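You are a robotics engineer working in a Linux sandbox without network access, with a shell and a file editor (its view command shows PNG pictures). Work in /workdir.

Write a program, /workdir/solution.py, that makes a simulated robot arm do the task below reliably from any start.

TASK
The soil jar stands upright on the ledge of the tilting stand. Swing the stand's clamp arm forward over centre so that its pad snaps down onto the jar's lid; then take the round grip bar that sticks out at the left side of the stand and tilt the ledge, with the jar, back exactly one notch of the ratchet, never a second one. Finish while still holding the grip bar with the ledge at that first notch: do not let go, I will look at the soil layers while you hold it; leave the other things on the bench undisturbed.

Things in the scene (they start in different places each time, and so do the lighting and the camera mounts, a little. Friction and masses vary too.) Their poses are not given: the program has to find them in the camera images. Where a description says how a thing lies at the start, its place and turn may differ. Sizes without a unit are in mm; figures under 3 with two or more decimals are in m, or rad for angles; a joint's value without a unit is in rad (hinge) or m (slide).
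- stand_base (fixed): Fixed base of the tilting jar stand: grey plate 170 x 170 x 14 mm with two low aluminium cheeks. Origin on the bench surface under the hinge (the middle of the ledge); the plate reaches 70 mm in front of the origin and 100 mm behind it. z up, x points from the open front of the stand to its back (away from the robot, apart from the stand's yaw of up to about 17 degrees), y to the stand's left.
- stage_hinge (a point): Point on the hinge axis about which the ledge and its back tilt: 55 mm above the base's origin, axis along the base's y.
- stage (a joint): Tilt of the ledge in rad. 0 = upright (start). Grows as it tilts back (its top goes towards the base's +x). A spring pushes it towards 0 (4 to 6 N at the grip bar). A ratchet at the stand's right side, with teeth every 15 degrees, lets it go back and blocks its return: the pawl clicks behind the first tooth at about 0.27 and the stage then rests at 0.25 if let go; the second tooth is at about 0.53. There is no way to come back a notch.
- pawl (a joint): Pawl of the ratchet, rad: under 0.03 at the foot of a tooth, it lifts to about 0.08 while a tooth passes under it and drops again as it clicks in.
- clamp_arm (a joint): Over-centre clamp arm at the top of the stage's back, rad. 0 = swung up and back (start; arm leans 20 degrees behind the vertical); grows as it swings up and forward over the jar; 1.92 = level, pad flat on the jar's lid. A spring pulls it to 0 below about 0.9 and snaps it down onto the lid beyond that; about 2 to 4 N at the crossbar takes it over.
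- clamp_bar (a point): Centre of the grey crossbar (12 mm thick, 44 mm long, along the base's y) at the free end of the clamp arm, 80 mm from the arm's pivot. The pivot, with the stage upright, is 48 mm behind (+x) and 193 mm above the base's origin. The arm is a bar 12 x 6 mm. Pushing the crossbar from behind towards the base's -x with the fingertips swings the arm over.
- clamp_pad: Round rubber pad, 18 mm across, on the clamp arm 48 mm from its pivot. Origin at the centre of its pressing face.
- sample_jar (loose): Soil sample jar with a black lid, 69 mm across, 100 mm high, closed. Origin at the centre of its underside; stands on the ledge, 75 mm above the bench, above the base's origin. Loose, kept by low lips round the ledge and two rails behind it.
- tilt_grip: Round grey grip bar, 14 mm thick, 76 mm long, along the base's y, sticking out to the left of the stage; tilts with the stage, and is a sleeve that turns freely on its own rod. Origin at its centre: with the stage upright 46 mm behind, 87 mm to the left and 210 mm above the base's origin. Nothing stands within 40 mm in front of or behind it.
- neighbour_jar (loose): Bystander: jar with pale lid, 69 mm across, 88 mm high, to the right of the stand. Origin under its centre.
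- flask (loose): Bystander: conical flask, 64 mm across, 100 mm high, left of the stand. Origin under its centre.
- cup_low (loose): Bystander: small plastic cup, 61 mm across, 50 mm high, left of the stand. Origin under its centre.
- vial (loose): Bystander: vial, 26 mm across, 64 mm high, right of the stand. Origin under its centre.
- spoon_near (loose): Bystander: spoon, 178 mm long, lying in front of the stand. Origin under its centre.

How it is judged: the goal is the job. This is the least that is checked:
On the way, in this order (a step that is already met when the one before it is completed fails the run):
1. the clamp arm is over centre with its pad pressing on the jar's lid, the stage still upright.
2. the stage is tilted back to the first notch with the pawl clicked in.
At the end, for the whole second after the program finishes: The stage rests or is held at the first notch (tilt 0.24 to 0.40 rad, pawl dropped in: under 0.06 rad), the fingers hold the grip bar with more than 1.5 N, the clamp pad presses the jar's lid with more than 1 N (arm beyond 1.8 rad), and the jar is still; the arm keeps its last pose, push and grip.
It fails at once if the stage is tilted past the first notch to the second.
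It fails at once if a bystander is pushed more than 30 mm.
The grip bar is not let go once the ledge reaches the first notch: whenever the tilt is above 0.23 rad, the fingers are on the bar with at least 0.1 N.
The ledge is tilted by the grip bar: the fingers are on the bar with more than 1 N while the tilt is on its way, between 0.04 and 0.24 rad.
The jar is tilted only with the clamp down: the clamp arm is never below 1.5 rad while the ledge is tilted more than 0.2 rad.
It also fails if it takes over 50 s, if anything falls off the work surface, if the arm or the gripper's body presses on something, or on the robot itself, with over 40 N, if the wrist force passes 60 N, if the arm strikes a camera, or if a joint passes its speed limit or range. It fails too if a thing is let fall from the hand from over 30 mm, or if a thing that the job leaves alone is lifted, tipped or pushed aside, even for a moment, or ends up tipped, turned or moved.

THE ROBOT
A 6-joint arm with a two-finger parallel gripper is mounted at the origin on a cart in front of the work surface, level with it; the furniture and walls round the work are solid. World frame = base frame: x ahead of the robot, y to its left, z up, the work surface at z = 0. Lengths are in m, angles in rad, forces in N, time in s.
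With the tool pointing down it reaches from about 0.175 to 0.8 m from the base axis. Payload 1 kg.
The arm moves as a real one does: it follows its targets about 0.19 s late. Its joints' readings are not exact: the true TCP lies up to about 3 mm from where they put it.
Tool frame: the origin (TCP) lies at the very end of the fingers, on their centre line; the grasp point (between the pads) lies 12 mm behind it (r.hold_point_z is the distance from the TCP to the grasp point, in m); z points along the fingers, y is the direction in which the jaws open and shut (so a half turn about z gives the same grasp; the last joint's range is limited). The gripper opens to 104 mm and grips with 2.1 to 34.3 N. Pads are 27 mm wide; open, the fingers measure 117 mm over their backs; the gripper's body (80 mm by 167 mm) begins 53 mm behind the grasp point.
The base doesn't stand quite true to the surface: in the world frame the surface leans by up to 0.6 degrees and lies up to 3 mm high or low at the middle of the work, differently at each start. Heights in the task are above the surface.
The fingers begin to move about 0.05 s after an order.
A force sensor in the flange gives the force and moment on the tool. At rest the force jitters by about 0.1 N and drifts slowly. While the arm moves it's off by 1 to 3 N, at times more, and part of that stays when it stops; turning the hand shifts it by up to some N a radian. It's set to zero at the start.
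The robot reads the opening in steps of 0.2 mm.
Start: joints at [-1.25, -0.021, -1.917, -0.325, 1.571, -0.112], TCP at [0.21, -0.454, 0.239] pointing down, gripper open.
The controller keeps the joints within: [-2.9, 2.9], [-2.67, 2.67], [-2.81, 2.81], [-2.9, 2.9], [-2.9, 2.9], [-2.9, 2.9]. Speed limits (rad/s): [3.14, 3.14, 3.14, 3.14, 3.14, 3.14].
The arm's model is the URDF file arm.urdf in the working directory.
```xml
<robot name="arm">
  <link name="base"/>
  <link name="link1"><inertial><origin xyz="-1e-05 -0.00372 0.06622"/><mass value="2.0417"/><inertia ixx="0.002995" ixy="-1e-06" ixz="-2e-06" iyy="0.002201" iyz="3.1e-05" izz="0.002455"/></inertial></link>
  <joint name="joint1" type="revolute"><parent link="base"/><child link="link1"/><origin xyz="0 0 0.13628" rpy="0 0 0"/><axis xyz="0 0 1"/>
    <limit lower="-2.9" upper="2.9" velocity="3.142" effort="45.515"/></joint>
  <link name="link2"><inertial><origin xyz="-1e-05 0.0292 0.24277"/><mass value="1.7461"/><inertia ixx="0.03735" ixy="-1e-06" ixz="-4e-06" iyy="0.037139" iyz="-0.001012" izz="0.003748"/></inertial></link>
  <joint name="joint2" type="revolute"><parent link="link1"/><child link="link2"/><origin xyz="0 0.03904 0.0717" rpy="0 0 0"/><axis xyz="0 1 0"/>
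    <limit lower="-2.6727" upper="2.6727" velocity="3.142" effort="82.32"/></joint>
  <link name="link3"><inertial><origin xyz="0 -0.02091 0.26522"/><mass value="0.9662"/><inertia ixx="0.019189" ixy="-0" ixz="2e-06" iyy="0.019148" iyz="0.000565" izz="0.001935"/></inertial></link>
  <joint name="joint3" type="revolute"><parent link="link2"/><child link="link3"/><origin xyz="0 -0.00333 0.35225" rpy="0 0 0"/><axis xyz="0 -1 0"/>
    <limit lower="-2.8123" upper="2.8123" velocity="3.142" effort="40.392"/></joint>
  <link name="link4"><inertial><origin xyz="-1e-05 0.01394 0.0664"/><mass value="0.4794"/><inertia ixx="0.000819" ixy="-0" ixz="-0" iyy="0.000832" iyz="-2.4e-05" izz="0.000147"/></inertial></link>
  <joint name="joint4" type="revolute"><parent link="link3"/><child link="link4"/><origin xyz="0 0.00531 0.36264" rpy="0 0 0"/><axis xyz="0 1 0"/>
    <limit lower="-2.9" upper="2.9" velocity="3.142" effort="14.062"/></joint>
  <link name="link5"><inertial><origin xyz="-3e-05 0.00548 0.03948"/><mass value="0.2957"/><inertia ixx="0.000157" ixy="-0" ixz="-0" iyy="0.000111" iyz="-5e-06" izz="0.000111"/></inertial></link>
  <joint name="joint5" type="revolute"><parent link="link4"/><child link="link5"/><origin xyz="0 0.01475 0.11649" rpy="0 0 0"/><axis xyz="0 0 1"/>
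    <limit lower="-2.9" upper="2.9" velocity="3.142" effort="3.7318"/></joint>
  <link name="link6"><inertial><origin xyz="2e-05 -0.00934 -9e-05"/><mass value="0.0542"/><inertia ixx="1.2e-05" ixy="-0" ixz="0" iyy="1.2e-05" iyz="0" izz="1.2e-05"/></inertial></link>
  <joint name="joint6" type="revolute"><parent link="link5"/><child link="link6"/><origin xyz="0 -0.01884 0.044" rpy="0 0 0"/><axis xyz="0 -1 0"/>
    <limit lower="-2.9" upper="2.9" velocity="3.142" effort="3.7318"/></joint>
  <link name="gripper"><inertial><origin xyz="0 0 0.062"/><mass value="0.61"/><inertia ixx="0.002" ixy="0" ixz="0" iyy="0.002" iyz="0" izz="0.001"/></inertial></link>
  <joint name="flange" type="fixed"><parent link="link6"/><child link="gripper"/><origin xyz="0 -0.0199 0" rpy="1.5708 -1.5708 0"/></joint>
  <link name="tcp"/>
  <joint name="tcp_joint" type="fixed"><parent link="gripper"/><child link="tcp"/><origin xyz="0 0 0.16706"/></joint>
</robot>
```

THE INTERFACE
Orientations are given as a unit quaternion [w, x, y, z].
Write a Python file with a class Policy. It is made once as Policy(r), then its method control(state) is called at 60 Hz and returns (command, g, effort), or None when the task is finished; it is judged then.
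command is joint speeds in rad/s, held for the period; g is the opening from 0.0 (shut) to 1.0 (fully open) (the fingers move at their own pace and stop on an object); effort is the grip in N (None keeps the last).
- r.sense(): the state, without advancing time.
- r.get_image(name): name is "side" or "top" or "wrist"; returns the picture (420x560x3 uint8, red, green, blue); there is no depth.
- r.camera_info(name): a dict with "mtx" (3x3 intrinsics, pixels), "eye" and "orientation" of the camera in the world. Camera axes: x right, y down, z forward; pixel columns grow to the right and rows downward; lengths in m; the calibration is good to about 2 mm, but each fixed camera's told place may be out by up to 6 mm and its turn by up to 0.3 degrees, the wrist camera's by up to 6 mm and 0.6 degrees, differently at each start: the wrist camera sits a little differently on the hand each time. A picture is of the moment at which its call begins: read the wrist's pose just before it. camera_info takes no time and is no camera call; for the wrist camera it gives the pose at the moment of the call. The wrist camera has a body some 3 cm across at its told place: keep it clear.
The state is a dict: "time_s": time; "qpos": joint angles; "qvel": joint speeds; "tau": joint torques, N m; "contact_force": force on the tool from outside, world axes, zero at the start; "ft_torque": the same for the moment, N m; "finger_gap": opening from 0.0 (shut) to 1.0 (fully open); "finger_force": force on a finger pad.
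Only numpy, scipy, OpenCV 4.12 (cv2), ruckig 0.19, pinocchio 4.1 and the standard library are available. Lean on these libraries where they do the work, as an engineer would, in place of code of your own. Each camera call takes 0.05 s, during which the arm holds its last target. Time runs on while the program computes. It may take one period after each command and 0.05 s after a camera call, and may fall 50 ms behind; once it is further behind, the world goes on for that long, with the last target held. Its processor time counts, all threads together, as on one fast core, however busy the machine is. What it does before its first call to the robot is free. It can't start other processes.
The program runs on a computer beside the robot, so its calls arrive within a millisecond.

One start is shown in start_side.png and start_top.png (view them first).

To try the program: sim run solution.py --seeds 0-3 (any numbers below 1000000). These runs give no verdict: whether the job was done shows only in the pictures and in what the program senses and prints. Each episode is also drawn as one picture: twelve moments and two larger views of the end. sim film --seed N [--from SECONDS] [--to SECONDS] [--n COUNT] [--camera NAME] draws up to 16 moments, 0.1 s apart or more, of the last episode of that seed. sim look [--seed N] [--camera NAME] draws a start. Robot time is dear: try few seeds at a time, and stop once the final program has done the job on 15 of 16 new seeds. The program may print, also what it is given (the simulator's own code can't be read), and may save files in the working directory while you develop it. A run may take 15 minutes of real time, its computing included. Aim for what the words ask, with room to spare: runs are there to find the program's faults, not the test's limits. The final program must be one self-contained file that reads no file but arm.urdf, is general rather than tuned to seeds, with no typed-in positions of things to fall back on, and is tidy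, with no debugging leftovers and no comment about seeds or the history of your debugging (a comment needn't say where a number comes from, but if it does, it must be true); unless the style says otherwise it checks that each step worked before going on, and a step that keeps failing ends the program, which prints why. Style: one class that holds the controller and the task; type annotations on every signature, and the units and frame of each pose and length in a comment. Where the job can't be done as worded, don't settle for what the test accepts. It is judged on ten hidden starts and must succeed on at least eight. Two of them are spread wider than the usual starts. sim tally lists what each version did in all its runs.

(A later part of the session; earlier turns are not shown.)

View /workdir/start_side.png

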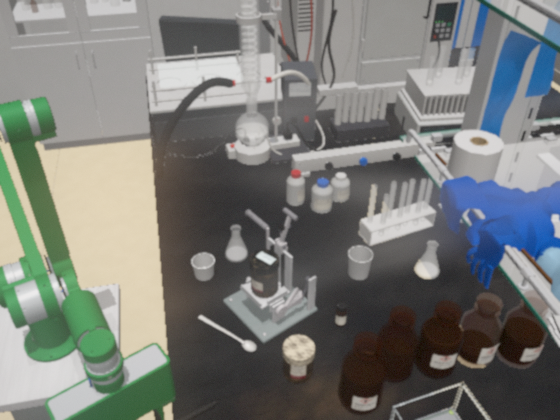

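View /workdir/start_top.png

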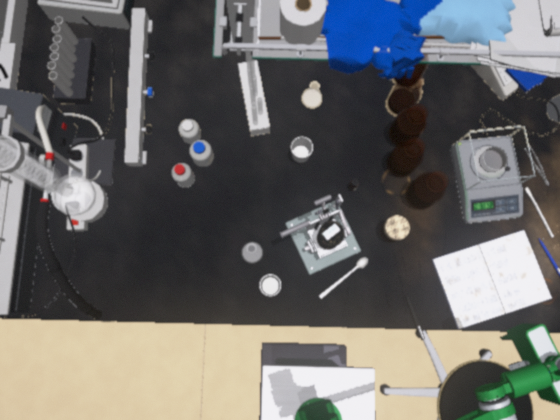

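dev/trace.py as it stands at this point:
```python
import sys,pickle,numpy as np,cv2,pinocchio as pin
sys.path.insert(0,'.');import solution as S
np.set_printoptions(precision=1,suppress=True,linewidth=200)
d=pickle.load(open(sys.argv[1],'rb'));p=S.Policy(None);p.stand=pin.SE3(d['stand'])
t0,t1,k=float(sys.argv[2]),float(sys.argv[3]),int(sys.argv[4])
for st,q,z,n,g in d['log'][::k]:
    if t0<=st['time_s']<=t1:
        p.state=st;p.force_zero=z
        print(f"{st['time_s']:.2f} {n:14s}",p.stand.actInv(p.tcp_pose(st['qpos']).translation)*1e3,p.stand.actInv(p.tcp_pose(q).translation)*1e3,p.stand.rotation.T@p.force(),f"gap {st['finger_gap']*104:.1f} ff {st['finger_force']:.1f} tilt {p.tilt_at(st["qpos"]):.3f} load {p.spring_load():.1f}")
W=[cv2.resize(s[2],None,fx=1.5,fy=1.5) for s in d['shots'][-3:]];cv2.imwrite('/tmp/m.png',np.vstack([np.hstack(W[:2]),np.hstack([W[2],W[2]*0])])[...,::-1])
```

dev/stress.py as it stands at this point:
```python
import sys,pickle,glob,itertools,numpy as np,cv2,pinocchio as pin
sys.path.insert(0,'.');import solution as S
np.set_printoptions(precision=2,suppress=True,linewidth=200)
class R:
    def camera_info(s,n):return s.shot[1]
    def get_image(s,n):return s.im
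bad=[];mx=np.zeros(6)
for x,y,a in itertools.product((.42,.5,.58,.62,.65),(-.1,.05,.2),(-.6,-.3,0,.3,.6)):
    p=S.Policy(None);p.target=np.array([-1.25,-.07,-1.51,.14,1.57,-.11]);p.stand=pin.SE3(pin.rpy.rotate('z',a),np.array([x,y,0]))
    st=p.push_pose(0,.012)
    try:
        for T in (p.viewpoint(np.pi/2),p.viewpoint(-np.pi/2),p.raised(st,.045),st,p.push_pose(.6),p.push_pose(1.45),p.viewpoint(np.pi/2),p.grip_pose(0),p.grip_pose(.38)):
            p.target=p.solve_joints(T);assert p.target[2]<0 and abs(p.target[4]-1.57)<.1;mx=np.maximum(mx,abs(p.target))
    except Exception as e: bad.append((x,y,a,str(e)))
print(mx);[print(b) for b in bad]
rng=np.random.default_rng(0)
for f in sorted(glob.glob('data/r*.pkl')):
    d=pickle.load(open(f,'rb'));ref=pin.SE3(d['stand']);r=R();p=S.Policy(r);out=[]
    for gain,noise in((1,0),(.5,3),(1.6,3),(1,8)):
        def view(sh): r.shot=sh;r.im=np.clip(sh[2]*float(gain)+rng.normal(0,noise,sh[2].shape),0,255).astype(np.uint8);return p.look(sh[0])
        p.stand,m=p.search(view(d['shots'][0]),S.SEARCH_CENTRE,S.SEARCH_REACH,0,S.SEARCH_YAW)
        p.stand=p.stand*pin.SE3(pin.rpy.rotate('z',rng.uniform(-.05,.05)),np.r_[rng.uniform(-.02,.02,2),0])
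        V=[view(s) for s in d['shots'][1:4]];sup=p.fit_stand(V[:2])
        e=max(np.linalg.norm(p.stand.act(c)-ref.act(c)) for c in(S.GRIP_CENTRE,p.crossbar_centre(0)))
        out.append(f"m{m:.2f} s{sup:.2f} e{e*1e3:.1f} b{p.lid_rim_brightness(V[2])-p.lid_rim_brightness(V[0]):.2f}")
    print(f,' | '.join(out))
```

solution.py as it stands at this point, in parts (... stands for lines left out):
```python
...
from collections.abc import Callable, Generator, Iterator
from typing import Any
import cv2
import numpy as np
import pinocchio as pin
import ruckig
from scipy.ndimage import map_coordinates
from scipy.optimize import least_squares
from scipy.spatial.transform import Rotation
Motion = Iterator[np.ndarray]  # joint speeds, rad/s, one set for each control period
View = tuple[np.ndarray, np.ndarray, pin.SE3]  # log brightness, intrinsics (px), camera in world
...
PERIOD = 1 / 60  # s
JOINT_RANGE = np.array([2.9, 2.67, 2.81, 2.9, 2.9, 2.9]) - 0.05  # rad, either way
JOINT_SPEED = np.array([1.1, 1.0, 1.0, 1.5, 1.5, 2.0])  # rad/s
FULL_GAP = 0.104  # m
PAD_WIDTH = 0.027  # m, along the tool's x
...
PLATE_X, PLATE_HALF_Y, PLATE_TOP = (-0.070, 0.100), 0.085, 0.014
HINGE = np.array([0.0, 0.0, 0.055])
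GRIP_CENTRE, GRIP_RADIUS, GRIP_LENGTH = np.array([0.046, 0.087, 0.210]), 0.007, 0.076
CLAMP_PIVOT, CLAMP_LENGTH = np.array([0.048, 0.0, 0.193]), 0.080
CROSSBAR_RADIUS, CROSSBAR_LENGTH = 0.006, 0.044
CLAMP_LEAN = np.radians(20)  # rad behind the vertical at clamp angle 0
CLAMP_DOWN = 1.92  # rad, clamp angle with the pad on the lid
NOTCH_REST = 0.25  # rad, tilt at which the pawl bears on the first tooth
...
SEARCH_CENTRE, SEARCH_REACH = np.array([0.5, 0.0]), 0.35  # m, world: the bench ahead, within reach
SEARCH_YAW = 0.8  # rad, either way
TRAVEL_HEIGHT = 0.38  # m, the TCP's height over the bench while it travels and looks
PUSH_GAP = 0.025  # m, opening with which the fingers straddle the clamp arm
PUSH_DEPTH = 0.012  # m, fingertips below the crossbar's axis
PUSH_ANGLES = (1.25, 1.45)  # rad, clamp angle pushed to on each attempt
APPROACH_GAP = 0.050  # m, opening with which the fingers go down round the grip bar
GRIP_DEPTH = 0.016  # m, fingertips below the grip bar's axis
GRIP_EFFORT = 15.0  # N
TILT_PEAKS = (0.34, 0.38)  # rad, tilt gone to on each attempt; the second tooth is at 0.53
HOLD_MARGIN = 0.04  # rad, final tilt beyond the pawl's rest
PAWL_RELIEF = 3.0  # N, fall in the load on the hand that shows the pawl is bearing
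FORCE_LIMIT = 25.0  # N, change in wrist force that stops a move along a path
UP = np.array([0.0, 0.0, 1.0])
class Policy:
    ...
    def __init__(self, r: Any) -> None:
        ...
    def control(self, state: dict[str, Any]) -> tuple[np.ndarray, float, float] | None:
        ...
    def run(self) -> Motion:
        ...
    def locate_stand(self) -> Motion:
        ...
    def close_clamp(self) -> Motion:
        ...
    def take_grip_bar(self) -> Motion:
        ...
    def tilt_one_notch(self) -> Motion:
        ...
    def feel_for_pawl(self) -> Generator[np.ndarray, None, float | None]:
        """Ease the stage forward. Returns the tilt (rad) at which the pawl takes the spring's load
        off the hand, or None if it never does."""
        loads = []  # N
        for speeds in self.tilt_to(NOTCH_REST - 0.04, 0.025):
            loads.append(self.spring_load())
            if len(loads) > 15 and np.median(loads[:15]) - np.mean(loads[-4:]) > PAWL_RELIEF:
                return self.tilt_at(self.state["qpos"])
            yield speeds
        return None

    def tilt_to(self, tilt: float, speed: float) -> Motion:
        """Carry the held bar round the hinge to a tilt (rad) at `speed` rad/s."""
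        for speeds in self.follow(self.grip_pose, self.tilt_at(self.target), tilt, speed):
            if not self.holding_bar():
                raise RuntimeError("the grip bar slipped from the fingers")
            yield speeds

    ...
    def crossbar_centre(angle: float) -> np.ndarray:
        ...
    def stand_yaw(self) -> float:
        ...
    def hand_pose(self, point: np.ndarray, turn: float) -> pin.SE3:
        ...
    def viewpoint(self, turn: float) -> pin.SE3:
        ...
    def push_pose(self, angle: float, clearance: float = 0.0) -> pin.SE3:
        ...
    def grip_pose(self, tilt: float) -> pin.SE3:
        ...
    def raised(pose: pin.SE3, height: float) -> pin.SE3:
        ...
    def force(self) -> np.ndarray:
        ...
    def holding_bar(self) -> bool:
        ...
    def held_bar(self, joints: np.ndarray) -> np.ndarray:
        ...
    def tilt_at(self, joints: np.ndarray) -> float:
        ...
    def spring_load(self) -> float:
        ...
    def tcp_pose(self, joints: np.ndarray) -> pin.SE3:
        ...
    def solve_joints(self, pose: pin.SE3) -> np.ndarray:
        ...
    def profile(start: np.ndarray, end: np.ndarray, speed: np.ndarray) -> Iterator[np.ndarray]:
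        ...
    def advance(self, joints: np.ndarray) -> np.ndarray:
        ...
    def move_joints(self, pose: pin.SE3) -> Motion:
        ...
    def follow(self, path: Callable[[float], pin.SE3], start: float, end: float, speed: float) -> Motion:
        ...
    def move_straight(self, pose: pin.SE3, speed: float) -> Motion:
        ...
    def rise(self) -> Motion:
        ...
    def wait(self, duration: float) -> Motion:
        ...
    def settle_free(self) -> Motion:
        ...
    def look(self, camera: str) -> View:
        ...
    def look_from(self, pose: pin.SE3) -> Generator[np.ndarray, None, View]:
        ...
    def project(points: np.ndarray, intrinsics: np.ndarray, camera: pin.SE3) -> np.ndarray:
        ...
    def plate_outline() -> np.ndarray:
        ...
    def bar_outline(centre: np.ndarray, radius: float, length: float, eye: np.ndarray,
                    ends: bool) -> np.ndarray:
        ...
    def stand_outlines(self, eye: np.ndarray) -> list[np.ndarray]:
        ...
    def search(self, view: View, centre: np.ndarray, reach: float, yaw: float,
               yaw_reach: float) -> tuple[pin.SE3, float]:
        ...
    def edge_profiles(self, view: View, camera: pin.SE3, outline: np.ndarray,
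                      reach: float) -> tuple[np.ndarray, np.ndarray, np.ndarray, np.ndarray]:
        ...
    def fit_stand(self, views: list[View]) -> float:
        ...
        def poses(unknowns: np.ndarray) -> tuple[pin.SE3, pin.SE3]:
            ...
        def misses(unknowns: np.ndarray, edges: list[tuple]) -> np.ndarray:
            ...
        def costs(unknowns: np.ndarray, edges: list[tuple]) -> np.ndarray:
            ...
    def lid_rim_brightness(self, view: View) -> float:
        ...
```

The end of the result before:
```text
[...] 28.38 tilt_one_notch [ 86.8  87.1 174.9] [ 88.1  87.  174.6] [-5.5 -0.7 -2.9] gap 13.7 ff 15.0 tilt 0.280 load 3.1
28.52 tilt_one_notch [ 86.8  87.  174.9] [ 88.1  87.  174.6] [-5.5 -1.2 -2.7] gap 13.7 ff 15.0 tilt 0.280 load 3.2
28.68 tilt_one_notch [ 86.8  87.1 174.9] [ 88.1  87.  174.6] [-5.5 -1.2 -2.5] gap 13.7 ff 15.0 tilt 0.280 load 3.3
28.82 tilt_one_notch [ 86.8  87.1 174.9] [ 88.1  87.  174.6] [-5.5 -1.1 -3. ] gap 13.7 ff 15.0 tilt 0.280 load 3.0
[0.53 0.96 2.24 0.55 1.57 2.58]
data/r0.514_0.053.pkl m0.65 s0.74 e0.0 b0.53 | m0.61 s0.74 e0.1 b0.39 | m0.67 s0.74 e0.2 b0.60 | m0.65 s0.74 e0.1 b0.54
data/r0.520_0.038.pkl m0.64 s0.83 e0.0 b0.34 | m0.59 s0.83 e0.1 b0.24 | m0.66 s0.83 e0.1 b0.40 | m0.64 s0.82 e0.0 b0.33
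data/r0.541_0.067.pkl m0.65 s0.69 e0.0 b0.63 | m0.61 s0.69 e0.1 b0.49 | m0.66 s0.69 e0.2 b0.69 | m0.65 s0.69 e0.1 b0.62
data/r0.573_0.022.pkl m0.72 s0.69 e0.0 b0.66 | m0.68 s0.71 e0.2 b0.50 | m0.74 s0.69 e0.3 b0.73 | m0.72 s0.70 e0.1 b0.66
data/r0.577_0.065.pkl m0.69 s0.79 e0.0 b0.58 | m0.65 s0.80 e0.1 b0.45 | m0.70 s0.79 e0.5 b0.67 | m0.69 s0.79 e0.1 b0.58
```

```bash
cd /workdir; python3 - <<'E'
s=open('solution.py').read()
a='''            loads.append(self.spring_load())
'''
s=s.replace(a,"            yield speeds\n"+a).replace('''                return self.tilt_at(self.state["qpos"])
            yield speeds
''','''                return self.tilt_at(self.state["qpos"])
''')
open('solution.py','w').write(s)
E
sed -n 1,330p solution.py; awk 'length>115' solution.py; sim run solution.py --seeds 100-107
```

```text
"""Clamp the soil jar on the tilting stand, tilt it back one notch and keep holding it.

Units: m, rad, N, s. World frame: the robot's base. Stand frame: origin on the bench under
the hinge, x to the stand's back, y to its left, z up. Poses are pinocchio SE3.
"""
from collections.abc import Callable, Generator, Iterator
from typing import Any

import cv2
import numpy as np
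import pinocchio as pin
import ruckig
from scipy.ndimage import map_coordinates
from scipy.optimize import least_squares
from scipy.spatial.transform import Rotation

Motion = Iterator[np.ndarray]  # joint speeds, rad/s, one set for each control period
View = tuple[np.ndarray, np.ndarray, pin.SE3]  # log brightness, intrinsics (px), camera in world

# The robot.
PERIOD = 1 / 60  # s
JOINT_RANGE = np.array([2.9, 2.67, 2.81, 2.9, 2.9, 2.9]) - 0.05  # rad, either way
JOINT_SPEED = np.array([1.1, 1.0, 1.0, 1.5, 1.5, 2.0])  # rad/s
FULL_GAP = 0.104  # m
PAD_WIDTH = 0.027  # m, along the tool's x

# The stand: m, stand frame, stage upright.
PLATE_X, PLATE_HALF_Y, PLATE_TOP = (-0.070, 0.100), 0.085, 0.014
HINGE = np.array([0.0, 0.0, 0.055])
GRIP_CENTRE, GRIP_RADIUS, GRIP_LENGTH = np.array([0.046, 0.087, 0.210]), 0.007, 0.076
CLAMP_PIVOT, CLAMP_LENGTH = np.array([0.048, 0.0, 0.193]), 0.080
CROSSBAR_RADIUS, CROSSBAR_LENGTH = 0.006, 0.044
CLAMP_LEAN = np.radians(20)  # rad behind the vertical at clamp angle 0
CLAMP_DOWN = 1.92  # rad, clamp angle with the pad on the lid
NOTCH_REST = 0.25  # rad, tilt at which the pawl bears on the first tooth

# The plan.
SEARCH_CENTRE, SEARCH_REACH = np.array([0.5, 0.0]), 0.35  # m, world: the bench ahead, within reach
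SEARCH_YAW = 0.8  # rad, either way
TRAVEL_HEIGHT = 0.38  # m, the TCP's height over the bench while it travels and looks
PUSH_GAP = 0.025  # m, opening with which the fingers straddle the clamp arm
PUSH_DEPTH = 0.012  # m, fingertips below the crossbar's axis
PUSH_ANGLES = (1.25, 1.45)  # rad, clamp angle pushed to on each attempt
APPROACH_GAP = 0.050  # m, opening with which the fingers go down round the grip bar
GRIP_DEPTH = 0.016  # m, fingertips below the grip bar's axis
GRIP_EFFORT = 15.0  # N
TILT_PEAKS = (0.34, 0.38)  # rad, tilt gone to on each attempt; the second tooth is at 0.53
HOLD_MARGIN = 0.04  # rad, final tilt beyond the pawl's rest
PAWL_RELIEF = 3.0  # N, fall in the load on the hand that shows the pawl is bearing
FORCE_LIMIT = 25.0  # N, change in wrist force that stops a move along a path
UP = np.array([0.0, 0.0, 1.0])


class Policy:
    """The controller and the task: a generator that gives joint speeds period by period."""

    def __init__(self, r: Any) -> None:
        self.robot = r
        self.model = pin.buildModelFromUrdf("arm.urdf")
        self.data = self.model.createData()
        self.tcp_frame = self.model.getFrameId("tcp")
        self.state: dict[str, Any] = {}
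        self.target = np.zeros(6)  # rad, joint angles ordered so far
        self.gap = FULL_GAP  # m, opening ordered
        self.force_zero = np.zeros(3)  # N, world axes
        self.stand = pin.SE3.Identity()  # stand in world
        self.mount = pin.SE3.Identity()  # true wrist camera in the frame of the told one
        self.lid_viewpoint = pin.SE3.Identity()  # TCP in world from which the lid is looked at
        self.bare_lid = 0.0  # log brightness of the lid's front rim with the clamp up
        self.task = self.run()

    def control(self, state: dict[str, Any]) -> tuple[np.ndarray, float, float] | None:
        self.state = state
        try:
            speeds = next(self.task)
        except StopIteration:
            return None
        except RuntimeError as reason:
            print(f"Gave up at {state['time_s']:.1f} s: {reason}")
            return None
        return speeds, self.gap / FULL_GAP, GRIP_EFFORT

    # ---------------------------------------------------------------- task

    def run(self) -> Motion:
        self.target = np.array(self.state["qpos"])
        yield from self.locate_stand()
        yield from self.close_clamp()
        yield from self.take_grip_bar()
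        yield from self.tilt_one_notch()

    def locate_stand(self) -> Motion:
        """Find the stand from above, then measure it from two opposite sides with the wrist camera."""
        self.stand, match = self.search(self.look("top"), SEARCH_CENTRE, SEARCH_REACH, 0.0, SEARCH_YAW)
        if match < 0.3:
            raise RuntimeError(f"no stand in the top picture (match {match:.2f})")
        yield from self.rise()
        for _ in range(2):
            self.lid_viewpoint = self.viewpoint(np.pi / 2)
            first = yield from self.look_from(self.lid_viewpoint)
            second = yield from self.look_from(self.viewpoint(-np.pi / 2))
            support = self.fit_stand([first, second])
            if support > 0.3:
                self.bare_lid = self.lid_rim_brightness(first)
                print(f"Stand at {self.stand.translation.round(3)} m, yaw {self.stand_yaw():.2f} rad "
                      f"(match {match:.2f}, edges {support:.0%})")
                return
        raise RuntimeError(f"the wrist pictures do not fit the stand ({support:.0%} of its edges)")

    def close_clamp(self) -> Motion:
        """Push the crossbar over centre, a finger on each side of the arm, and see that it is down."""
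        start = self.push_pose(0.0, clearance=0.012)
        for last_angle in PUSH_ANGLES:
            self.gap = PUSH_GAP
            yield from self.move_joints(self.raised(start, 0.045))
            yield from self.settle_free()
            yield from self.move_straight(start, 0.08)
            yield from self.move_straight(self.push_pose(0.0), 0.05)
            yield from self.follow(self.push_pose, 0.0, last_angle, 0.7)
            yield from self.wait(0.5)
            yield from self.rise()
            self.gap = FULL_GAP
            view = yield from self.look_from(self.lid_viewpoint)  # same pose as before, so same shadows
            brightening = self.lid_rim_brightness(view) - self.bare_lid
            if brightening > 0.18:
                print(f"Clamp down (the crossbar brightens the lid's rim by {brightening:.2f})")
                return
        raise RuntimeError("the clamp's crossbar does not come down over the lid")

    def take_grip_bar(self) -> Motion:
        """Grasp the bar from above, with the jaws in front of and behind it."""
        grasp = self.grip_pose(0.0)
        for _ in range(2):
            self.gap = APPROACH_GAP
            yield from self.wait(0.4)
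            yield from self.move_straight(self.raised(grasp, 0.05), 0.2)
            yield from self.wait(0.2)
            yield from self.move_straight(grasp, 0.08)
            yield from self.settle_free()
            self.gap = 0.0
            yield from self.wait(0.7)
            if self.holding_bar():
                return
        raise RuntimeError("the fingers do not close on the grip bar")

    def tilt_one_notch(self) -> Motion:
        """Tilt past the first tooth, feel that the pawl has caught, and hold just clear of it."""
        for peak in TILT_PEAKS:
            yield from self.tilt_to(peak, 0.15)
            yield from self.wait(0.4)
            yield from self.tilt_to(NOTCH_REST + HOLD_MARGIN, 0.1)
            yield from self.wait(0.4)
            rest = yield from self.feel_for_pawl()
            if rest is not None:
                yield from self.tilt_to(rest + HOLD_MARGIN, 0.08)
                yield from self.wait(1.2)
                if not self.holding_bar():
                    raise RuntimeError("the grip bar slipped from the fingers")
                tilt, grip = self.tilt_at(self.state["qpos"]), self.state["finger_force"]
                print(f"Pawl caught at {rest:.3f} rad; holding at {tilt:.3f} rad with {grip:.0f} N")
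                return
        raise RuntimeError("the pawl does not catch; the bar is still held")

    def feel_for_pawl(self) -> Generator[np.ndarray, None, float | None]:
        """Ease the stage forward. Returns the tilt (rad) at which the pawl takes the spring's load
        off the hand, or None if it never does."""
        loads = []  # N
        for speeds in self.tilt_to(NOTCH_REST - 0.04, 0.025):
            yield speeds
            loads.append(self.spring_load())
            if len(loads) > 15 and np.median(loads[:15]) - np.mean(loads[-4:]) > PAWL_RELIEF:
                return self.tilt_at(self.state["qpos"])
        return None

    def tilt_to(self, tilt: float, speed: float) -> Motion:
        """Carry the held bar round the hinge to a tilt (rad) at `speed` rad/s."""
        for speeds in self.follow(self.grip_pose, self.tilt_at(self.target), tilt, speed):
            if not self.holding_bar():
                raise RuntimeError("the grip bar slipped from the fingers")
            yield speeds

    # ---------------------------------------------------------------- geometry of the task

    @staticmethod
    def crossbar_centre(angle: float) -> np.ndarray:
        """Centre of the crossbar (m, stand frame) at a clamp angle (rad)."""
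        return CLAMP_PIVOT + pin.rpy.rotate("y", CLAMP_LEAN - angle) @ UP * CLAMP_LENGTH

    def stand_yaw(self) -> float:
        """Turn of the stand about the world's z (rad)."""
        return float(pin.rpy.matrixToRpy(self.stand.rotation)[2])

    def hand_pose(self, point: np.ndarray, turn: float) -> pin.SE3:
        """TCP in world: pointing down at `point` (m, stand frame), its x `turn` rad from the stand's."""
        return self.stand * pin.SE3(pin.rpy.rpyToMatrix(np.pi, 0.0, turn), point)

    def viewpoint(self, turn: float) -> pin.SE3:
        """TCP in world, turned by `turn` rad, from which the wrist camera sees the whole stand."""
        return self.hand_pose(np.array([-0.005, -0.025 * np.sin(turn), TRAVEL_HEIGHT]), turn)

    def push_pose(self, angle: float, clearance: float = 0.0) -> pin.SE3:
        """TCP in world with the fingers' edges `clearance` m behind the crossbar at a clamp angle."""
        behind = CROSSBAR_RADIUS + PAD_WIDTH / 2 + clearance
        return self.hand_pose(self.crossbar_centre(angle) + [behind, 0.0, -PUSH_DEPTH], 0.0)

    def grip_pose(self, tilt: float) -> pin.SE3:
        """TCP in world holding the bar at a tilt (rad). The sleeve turns, so the hand stays upright."""
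        bar = HINGE + pin.rpy.rotate("y", tilt) @ (GRIP_CENTRE - HINGE)
        return self.hand_pose(bar - GRIP_DEPTH * UP, np.pi / 2)

    @staticmethod
    def raised(pose: pin.SE3, height: float) -> pin.SE3:
        """A pose in world, moved up by `height` m."""
        return pin.SE3(pose.rotation, pose.translation + height * UP)

    # ---------------------------------------------------------------- touch

    def force(self) -> np.ndarray:
        """Force on the tool (N, world axes) since it last rested free of contact."""
        return np.asarray(self.state["contact_force"]) - self.force_zero

    def holding_bar(self) -> bool:
        """Whether the fingers press on something as thick as the grip bar."""
        width_error = self.state["finger_gap"] * FULL_GAP - 2 * GRIP_RADIUS  # m
        return abs(width_error) < 0.004 and self.state["finger_force"] > 3.0

    def held_bar(self, joints: np.ndarray) -> np.ndarray:
        """The held bar's axis relative to the hinge (m, stand axes) for joint angles (rad)."""
        tcp = self.stand.actInv(self.tcp_pose(joints).translation)
        return (tcp + GRIP_DEPTH * UP - HINGE) * [1, 0, 1]

    def tilt_at(self, joints: np.ndarray) -> float:
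        """Tilt of the stage (rad) when the bar is held with these joint angles (rad)."""
        bar, upright = self.held_bar(joints), GRIP_CENTRE - HINGE
        return float(np.arctan2(bar[0], bar[2]) - np.arctan2(upright[0], upright[2]))

    def spring_load(self) -> float:
        """Force (N) with which the held bar pulls the hand back towards upright."""
        tangent = np.cross([0.0, 1.0, 0.0], self.held_bar(self.state["qpos"]))
        return float(-self.force() @ self.stand.rotation @ tangent / np.linalg.norm(tangent))

    # ---------------------------------------------------------------- motion

    def tcp_pose(self, joints: np.ndarray) -> pin.SE3:
        """TCP in world for joint angles (rad)."""
        pin.framesForwardKinematics(self.model, self.data, np.asarray(joints))
        return self.data.oMf[self.tcp_frame].copy()

    def solve_joints(self, pose: pin.SE3) -> np.ndarray:
        """Joint angles (rad) near the present ones that put the TCP at a pose in world."""
        joints = self.target.copy()
        for _ in range(100):
            now = self.tcp_pose(joints)
            error = np.r_[pose.translation - now.translation, pin.log3(pose.rotation @ now.rotation.T)]
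            if np.linalg.norm(error) < 1e-6 and np.all(np.abs(joints) < JOINT_RANGE):
                return joints
            jacobian = pin.computeFrameJacobian(
                self.model, self.data, joints, self.tcp_frame, pin.LOCAL_WORLD_ALIGNED)
            step = np.linalg.lstsq(jacobian, error, rcond=1e-3)[0]
            joints += step / max(1.0, np.abs(step).max() / 0.2)
            joints[5] = (joints[5] + np.pi) % (2 * np.pi) - np.pi
        raise RuntimeError(f"cannot reach {pose.translation.round(3)}")

    @staticmethod
    def profile(start: np.ndarray, end: np.ndarray, speed: np.ndarray) -> Iterator[np.ndarray]:
        """Positions, one for each period, of a jerk-limited straight move from rest to rest."""
        request, trajectory = ruckig.InputParameter(len(start)), ruckig.Trajectory(len(start))
        request.current_position, request.target_position = list(start), list(end)
        request.max_velocity = list(speed)
        request.max_acceleration = list(3 * speed)
        request.max_jerk = list(20 * speed)
        request.synchronization = ruckig.Synchronization.Phase
        ruckig.Ruckig(len(start)).calculate(request, trajectory)
        for time in np.arange(PERIOD, trajectory.duration + PERIOD, PERIOD):
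            yield np.array(trajectory.at_time(min(time, trajectory.duration))[0])

    def advance(self, joints: np.ndarray) -> np.ndarray:
        """Joint speeds (rad/s) that bring the target to `joints` (rad) in one period."""
        speeds = np.clip((joints - self.target) / PERIOD, -1.2 * JOINT_SPEED, 1.2 * JOINT_SPEED)
        self.target = self.target + speeds * PERIOD
        return speeds

    def move_joints(self, pose: pin.SE3) -> Motion:
        """Move through free space to a TCP pose in world."""
        for joints in self.profile(self.target, self.solve_joints(pose), JOINT_SPEED):
            yield self.advance(joints)

    def follow(self, path: Callable[[float], pin.SE3], start: float, end: float, speed: float) -> Motion:
        """Lead the TCP along `path` (poses in world) while its argument runs from start to end."""
        for (along,) in self.profile(np.array([start]), np.array([end]), np.array([speed])):
            if np.linalg.norm(self.force()) > FORCE_LIMIT:
                raise RuntimeError(f"the hand met an unexpected force of {self.force().round(1)} N")
            yield self.advance(self.solve_joints(path(along)))

    def move_straight(self, pose: pin.SE3, speed: float) -> Motion:
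        """Move the TCP along a line (m/s) to a pose in world of nearly the same orientation."""
        start = self.tcp_pose(self.target)
        length = max(np.linalg.norm(pose.translation - start.translation), 0.01)  # m
        yield from self.follow(lambda share: pin.SE3.Interpolate(start, pose, share), 0.0, 1.0, speed / length)

    def rise(self) -> Motion:
        """Lift the hand straight up to the travel height."""
        pose = self.tcp_pose(self.target)
        top = self.raised(pose, TRAVEL_HEIGHT - pose.translation[2])
        yield from self.move_straight(top, 0.25)

    def wait(self, duration: float) -> Motion:
        """Keep the target for `duration` s."""
        for _ in range(round(duration / PERIOD)):
            yield np.zeros(6)

    def settle_free(self) -> Motion:
        """Come to rest free of contact, then take up the servo's offset and zero the force."""
        yield from self.wait(0.6)
        self.target = np.array(self.state["qpos"])
        self.force_zero = np.array(self.state["contact_force"])

    # ---------------------------------------------------------------- vision

    def look(self, camera: str) -> View:
        """A picture with its camera's intrinsics (px) and told pose in world."""
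        info = self.robot.camera_info(camera)
        grey = cv2.cvtColor(self.robot.get_image(camera), cv2.COLOR_RGB2GRAY)
        rotation = Rotation.from_quat(info["orientation"], scalar_first=True).as_matrix()
        pose = pin.SE3(rotation, np.asarray(info["eye"], float))
        return np.log(grey.astype(np.float32) + 40), np.asarray(info["mtx"]), pose

    def look_from(self, pose: pin.SE3) -> Generator[np.ndarray, None, View]:
        """Move to a TCP pose in world and take a wrist picture at rest."""
        yield from self.move_joints(pose)
seed 100: ran (31.39 s, 0.31 s of it while the program computed)
  peaks (forces smoothed over 0.04 s; joint_speed as a share of its limit): {'wrist_N': 7.19, 'joint_speed': 0.64}
  printed:
    Stand at [ 0.45   0.058 -0.001] m, yaw -0.20 rad (match 0.61, edges 72%)
    Clamp down (the crossbar brightens the lid's rim by 0.41)
    Pawl caught at 0.243 rad; holding at 0.282 rad with 15 N
seed 101: ran (30.43 s, 0.32 s of it while the program computed)
  peaks (forces smoothed over 0.04 s; joint_speed as a share of its limit): {'wrist_N': 6.28, 'joint_speed': 0.64}
  printed:
    Stand at [ 0.501  0.021 -0.001] m, yaw 0.46 rad (match 0.65, edges 64%)
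    Clamp down (the crossbar brightens the lid's rim by 0.68)
    Pawl caught at 0.251 rad; holding at 0.290 rad with 15 N
seed 102: ran (30.77 s, 0.31 s of it while the program computed)
  peaks (forces smoothed over 0.04 s; joint_speed as a share of its limit): {'wrist_N': 5.42, 'joint_speed': 0.64}
  printed:
    Stand at [ 0.486  0.162 -0.002] m, yaw 0.49 rad (match 0.67, edges 71%)
    Clamp down (the crossbar brightens the lid's rim by 0.73)
    Pawl caught at 0.249 rad; holding at 0.290 rad with 15 N
seed 103: ran (30.89 s, 0.31 s of it while the program computed)
  peaks (forces smoothed over 0.04 s; joint_speed as a share of its limit): {'wrist_N': 9.57, 'joint_speed': 0.64}
  printed:
    Stand at [ 0.517 -0.072 -0.002] m, yaw -0.06 rad (match 0.68, edges 81%)
    Clamp down (the crossbar brightens the lid's rim by 0.44)
    Pawl caught at 0.245 rad; holding at 0.277 rad with 15 N
seed 104: ran (30.72 s, 0.28 s of it while the program computed)
  peaks (forces smoothed over 0.04 s; joint_speed as a share of its limit): {'wrist_N': 5.58, 'joint_speed': 0.64}
  printed:
    Stand at [ 0.505  0.12  -0.   ] m, yaw -0.15 rad (match 0.72, edges 75%)
    Clamp down (the crossbar brightens the lid's rim by 0.39)
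    Pawl caught at 0.249 rad; holding at 0.281 rad with 15 N
seed 105: ran (30.76 s, 0.31 s of it while the program computed)
  peaks (forces smoothed over 0.04 s; joint_speed as a share of its limit): {'wrist_N': 5.06, 'joint_speed': 0.64}
  printed:
    Stand at [0.494 0.184 0.   ] m, yaw 0.20 rad (match 0.70, edges 72%)
    Clamp down (the crossbar brightens the lid's rim by 0.72)
    Pawl caught at 0.251 rad; holding at 0.291 rad with 15 N
seed 106: ran (30.69 s, 0.31 s of it while the program computed)
  peaks (forces smoothed over 0.04 s; joint_speed as a share of its limit): {'wrist_N': 6.27, 'joint_speed': 0.64}
  printed:
    Stand at [ 0.542  0.045 -0.   ] m, yaw -0.06 rad (match 0.72, edges 71%)
    Clamp down (the crossbar brightens the lid's rim by 0.35)
    Pawl caught at 0.247 rad; holding at 0.280 rad with 15 N
seed 107: ran (30.54 s, 0.29 s of it while the program computed)
  peaks (forces smoothed over 0.04 s; joint_speed as a share of its limit): {'wrist_N': 7.0, 'joint_speed': 0.64}
  printed:
    Stand at [ 0.44   0.011 -0.001] m, yaw -0.15 rad (match 0.65, edges 82%)
    Clamp down (the crossbar brightens the lid's rim by 0.74)
    Pawl caught at 0.250 rad; holding at 0.283 rad with 15 N
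seed 100 drawn, picture: /workdir/pics/film_17_100.png
seed 101 drawn, picture: /workdir/pics/film_17_101.png
seed 102 drawn, picture: /workdir/pics/film_17_102.png
seed 103 drawn, picture: /workdir/pics/film_17_103.png
seed 104 drawn, picture: /workdir/pics/film_17_104.png
seed 105 drawn, picture: /workdir/pics/film_17_105.png
seed 106 drawn, picture: /workdir/pics/film_17_106.png
seed 107 drawn, picture: /workdir/pics/film_17_107.png
8 run
```

```bash
cd /workdir; sim run solution.py --seeds 108-115; python3 - <<'E'
import cv2,glob,numpy as np
T=[]
for s in range(100,116):
    im=cv2.imread(sorted(glob.glob(f'pics/film_*_{s}.png'))[-1])
    t=np.hstack([cv2.resize(im[500:650,980:1130],(225,225),interpolation=cv2.INTER_CUBIC),cv2.resize(im[770:1020,800:1050],(225,225))]);t=cv2.convertScaleAbs(t,alpha=1.4)
    cv2.putText(t,str(s),(3,15),0,.5,(0,255,255));T.append(t)
cv2.imwrite('/tmp/m.png',np.vstack([np.hstack(T[i:i+4]) for i in range(0,16,4)]))
E
sim film --seed 103 --from 9.5 --to 14 --n 12 --camera wrist; sim tally
```

View /tmp/m.png

```text
seed 108: ran (31.08 s, 0.3 s of it while the program computed)
  peaks (forces smoothed over 0.04 s; joint_speed as a share of its limit): {'wrist_N': 10.72, 'joint_speed': 0.64}
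  printed:
    Stand at [ 0.467 -0.008 -0.001] m, yaw -0.33 rad (match 0.67, edges 63%)
    Clamp down (the crossbar brightens the lid's rim by 0.43)
    Pawl caught at 0.245 rad; holding at 0.277 rad with 15 N
seed 109: ran (31.22 s, 0.32 s of it while the program computed)
  peaks (forces smoothed over 0.04 s; joint_speed as a share of its limit): {'wrist_N': 10.59, 'joint_speed': 0.64}
  printed:
    Stand at [0.475 0.031 0.   ] m, yaw -0.24 rad (match 0.67, edges 70%)
    Clamp down (the crossbar brightens the lid's rim by 0.70)
    Pawl caught at 0.243 rad; holding at 0.276 rad with 15 N
seed 110: ran (30.52 s, 0.32 s of it while the program computed)
  peaks (forces smoothed over 0.04 s; joint_speed as a share of its limit): {'wrist_N': 5.41, 'joint_speed': 0.64}
  printed:
    Stand at [ 0.513 -0.037  0.   ] m, yaw -0.48 rad (match 0.74, edges 84%)
    Clamp down (the crossbar brightens the lid's rim by 0.81)
    Pawl caught at 0.250 rad; holding at 0.283 rad with 15 N
seed 111: ran (30.46 s, 0.29 s of it while the program computed)
  peaks (forces smoothed over 0.04 s; joint_speed as a share of its limit): {'wrist_N': 7.34, 'joint_speed': 0.64}
  printed:
    Stand at [0.445 0.041 0.   ] m, yaw -0.04 rad (match 0.68, edges 82%)
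    Clamp down (the crossbar brightens the lid's rim by 0.41)
    Pawl caught at 0.252 rad; holding at 0.286 rad with 15 N
seed 112: ran (30.79 s, 0.29 s of it while the program computed)
  peaks (forces smoothed over 0.04 s; joint_speed as a share of its limit): {'wrist_N': 7.56, 'joint_speed': 0.64}
  printed:
    Stand at [ 0.512  0.124 -0.001] m, yaw -0.36 rad (match 0.70, edges 81%)
    Clamp down (the crossbar brightens the lid's rim by 0.73)
    Pawl caught at 0.252 rad; holding at 0.282 rad with 15 N
seed 113: ran (31.04 s, 0.33 s of it while the program computed)
  peaks (forces smoothed over 0.04 s; joint_speed as a share of its limit): {'wrist_N': 10.42, 'joint_speed': 0.65}
  printed:
    Stand at [ 0.501 -0.072 -0.   ] m, yaw 0.41 rad (match 0.48, edges 66%)
    Clamp down (the crossbar brightens the lid's rim by 0.52)
    Pawl caught at 0.245 rad; holding at 0.280 rad with 15 N
seed 114: ran (30.59 s, 0.31 s of it while the program computed)
  peaks (forces smoothed over 0.04 s; joint_speed as a share of its limit): {'wrist_N': 7.59, 'joint_speed': 0.64}
  printed:
    Stand at [ 0.429 -0.012 -0.002] m, yaw 0.11 rad (match 0.57, edges 71%)
    Clamp down (the crossbar brightens the lid's rim by 0.77)
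    Pawl caught at 0.247 rad; holding at 0.283 rad with 15 N
seed 115: ran (30.93 s, 0.32 s of it while the program computed)
  peaks (forces smoothed over 0.04 s; joint_speed as a share of its limit): {'wrist_N': 7.86, 'joint_speed': 0.64}
  printed:
    Stand at [ 0.476  0.057 -0.002] m, yaw -0.06 rad (match 0.65, edges 71%)
    Clamp down (the crossbar brightens the lid's rim by 0.76)
    Pawl caught at 0.246 rad; holding at 0.276 rad with 15 N
seed 108 drawn, picture: /workdir/pics/film_25_108.png
seed 109 drawn, picture: /workdir/pics/film_25_109.png
seed 110 drawn, picture: /workdir/pics/film_25_110.png
seed 111 drawn, picture: /workdir/pics/film_25_111.png
seed 112 drawn, picture: /workdir/pics/film_25_112.png
seed 113 drawn, picture: /workdir/pics/film_25_113.png
seed 114 drawn, picture: /workdir/pics/film_25_114.png
seed 115 drawn, picture: /workdir/pics/film_25_115.png
8 run
picture: /workdir/pics/part_0_103.png
version 1, dev/probe0.py: 1 runs, on seeds 0; peak wrist force 0 N, highest fall 0 mm, largest shift of a thing to be left alone 0 mm
version 2, dev/probe1.py: 3 runs, on seeds 0-2; peak wrist force 1 N, highest fall 0 mm, largest shift of a thing to be left alone 0 mm
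version 3, dev/rec.py: 1 runs, on seeds 0; peak wrist force 11 N, highest fall 0 mm, largest shift of a thing to be left alone 0 mm
version 4, dev/rec.py: 4 runs, on seeds 1-4; peak wrist force 6 N, highest fall 0 mm, largest shift of a thing to be left alone 0 mm
version 5, solution.py as it stands: 16 runs, on seeds 100-115; peak wrist force 11 N, highest fall 0 mm, largest shift of a thing to be left alone 0 mm
```

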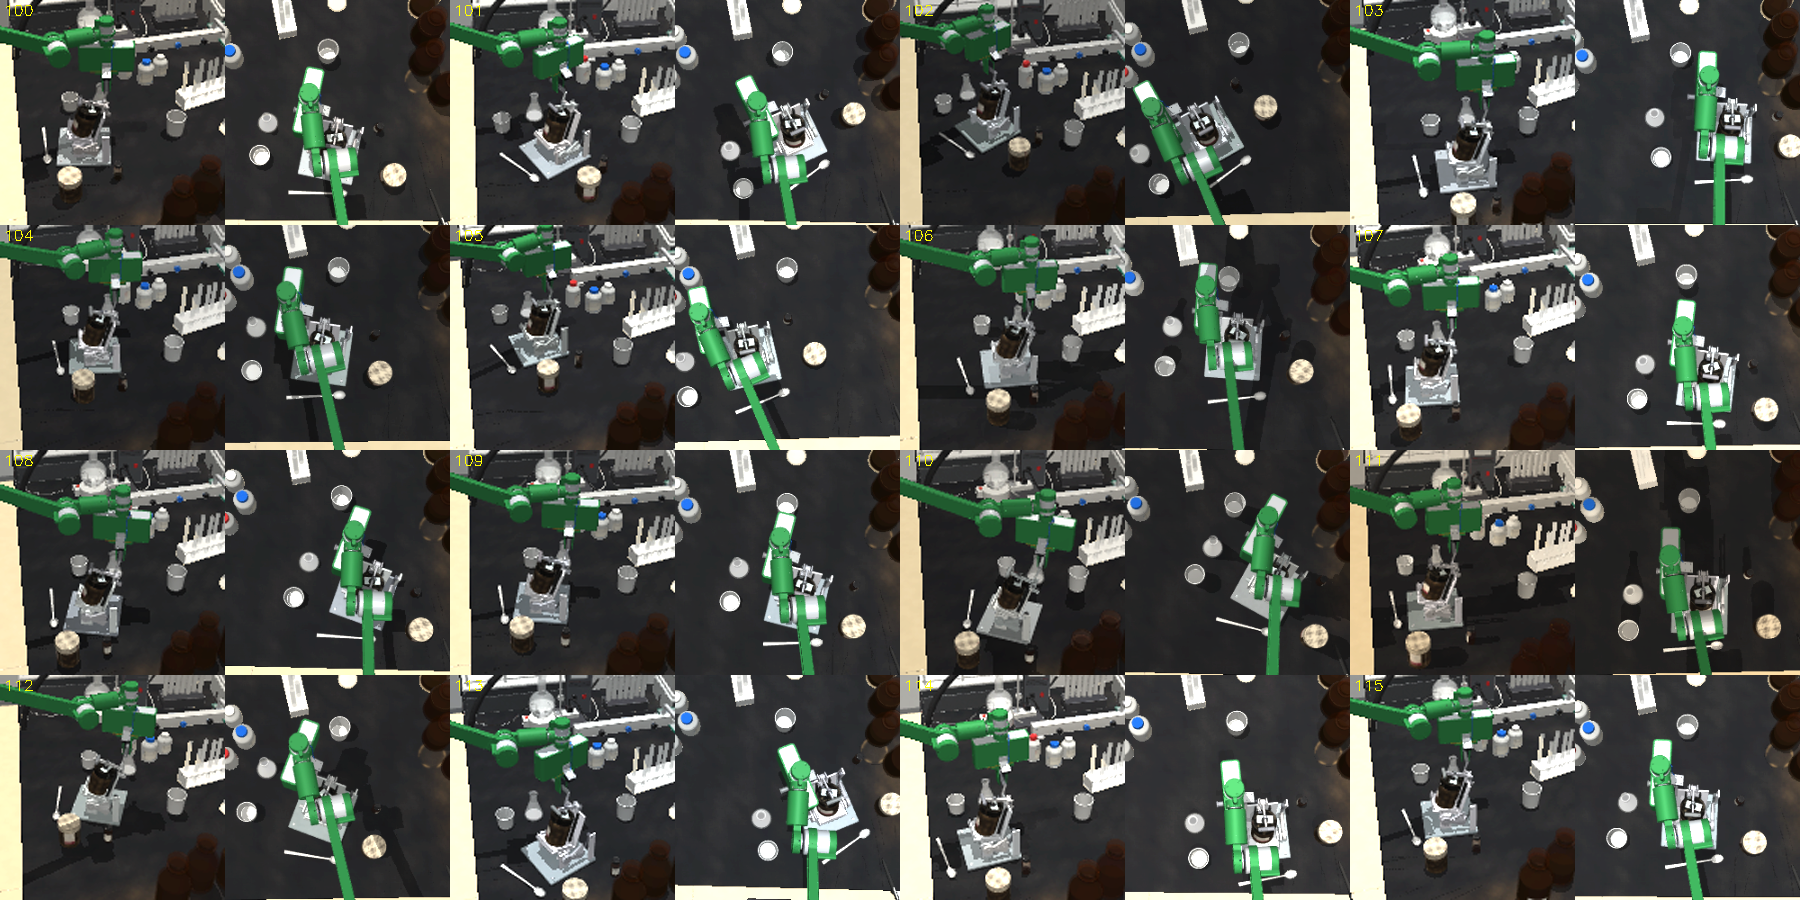

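View /workdir/pics/part_0_103.png

```bash
cd /workdir; python3 - <<'E'
import pickle,glob,numpy as np,cv2,pinocchio as pin, solution as S
class R:
    def camera_info(s,n):return s.shot[1]
    def get_image(s,n):return s.im
for f in sorted(glob.glob('data/r*.pkl')):
    d=pickle.load(open(f,'rb'));r=R();p=S.Policy(r);r.shot=d['shots'][0];r.im=r.shot[2].copy();v=p.look('top')
    u=p.project(pin.SE3(d['stand']).act(np.array([.02,.01,.08])),v[1],v[2])
    cv2.circle(r.im,tuple(u.astype(int).tolist()),58,np.median(r.im[100:300,150:400].reshape(-1,3),0).tolist(),-1)
    T,m=p.search(p.look('top'),S.SEARCH_CENTRE,S.SEARCH_REACH,0,S.SEARCH_YAW);print('best clutter',T.translation.round(2),round(m,2))
E
sim look --seed 113 --camera top; sed -n 330,500p solution.py | grep -n "dbg\|print\|seed"
```

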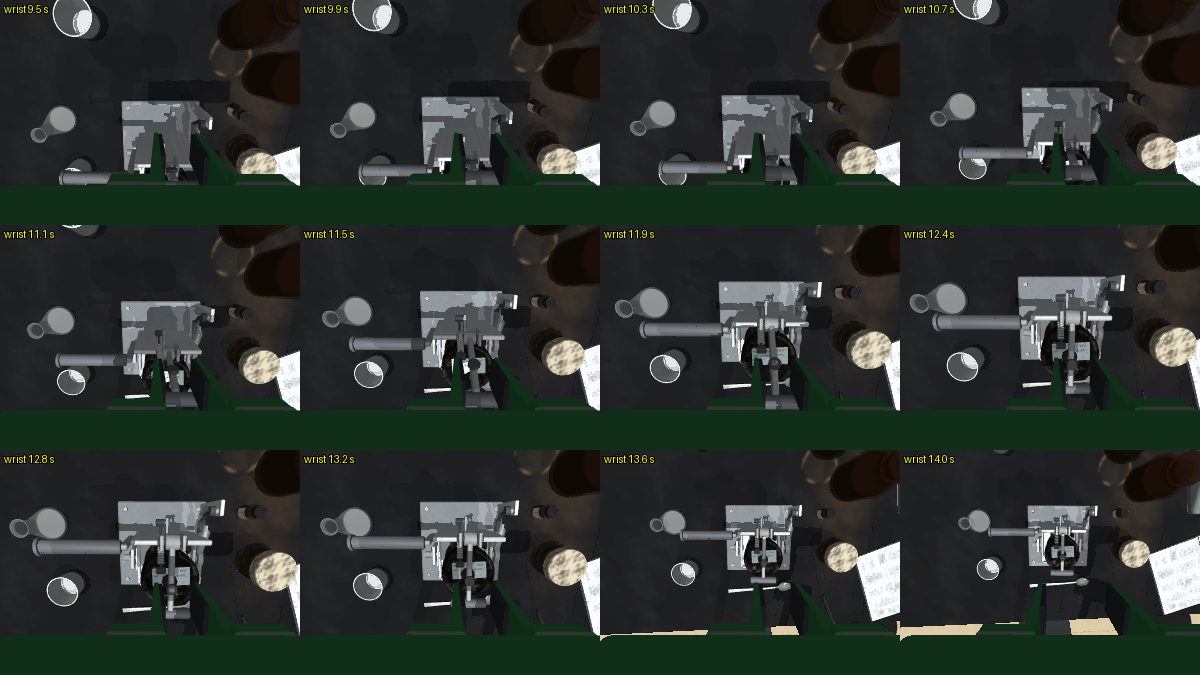

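```text
best clutter [ 0.17 -0.09  0.  ] 0.23
best clutter [ 0.16 -0.06  0.  ] 0.22
best clutter [ 0.17 -0.28  0.  ] 0.22
best clutter [ 0.16 -0.09  0.  ] 0.24
best clutter [ 0.55 -0.2   0.  ] 0.24
picture: /workdir/pics/look_9.png
```

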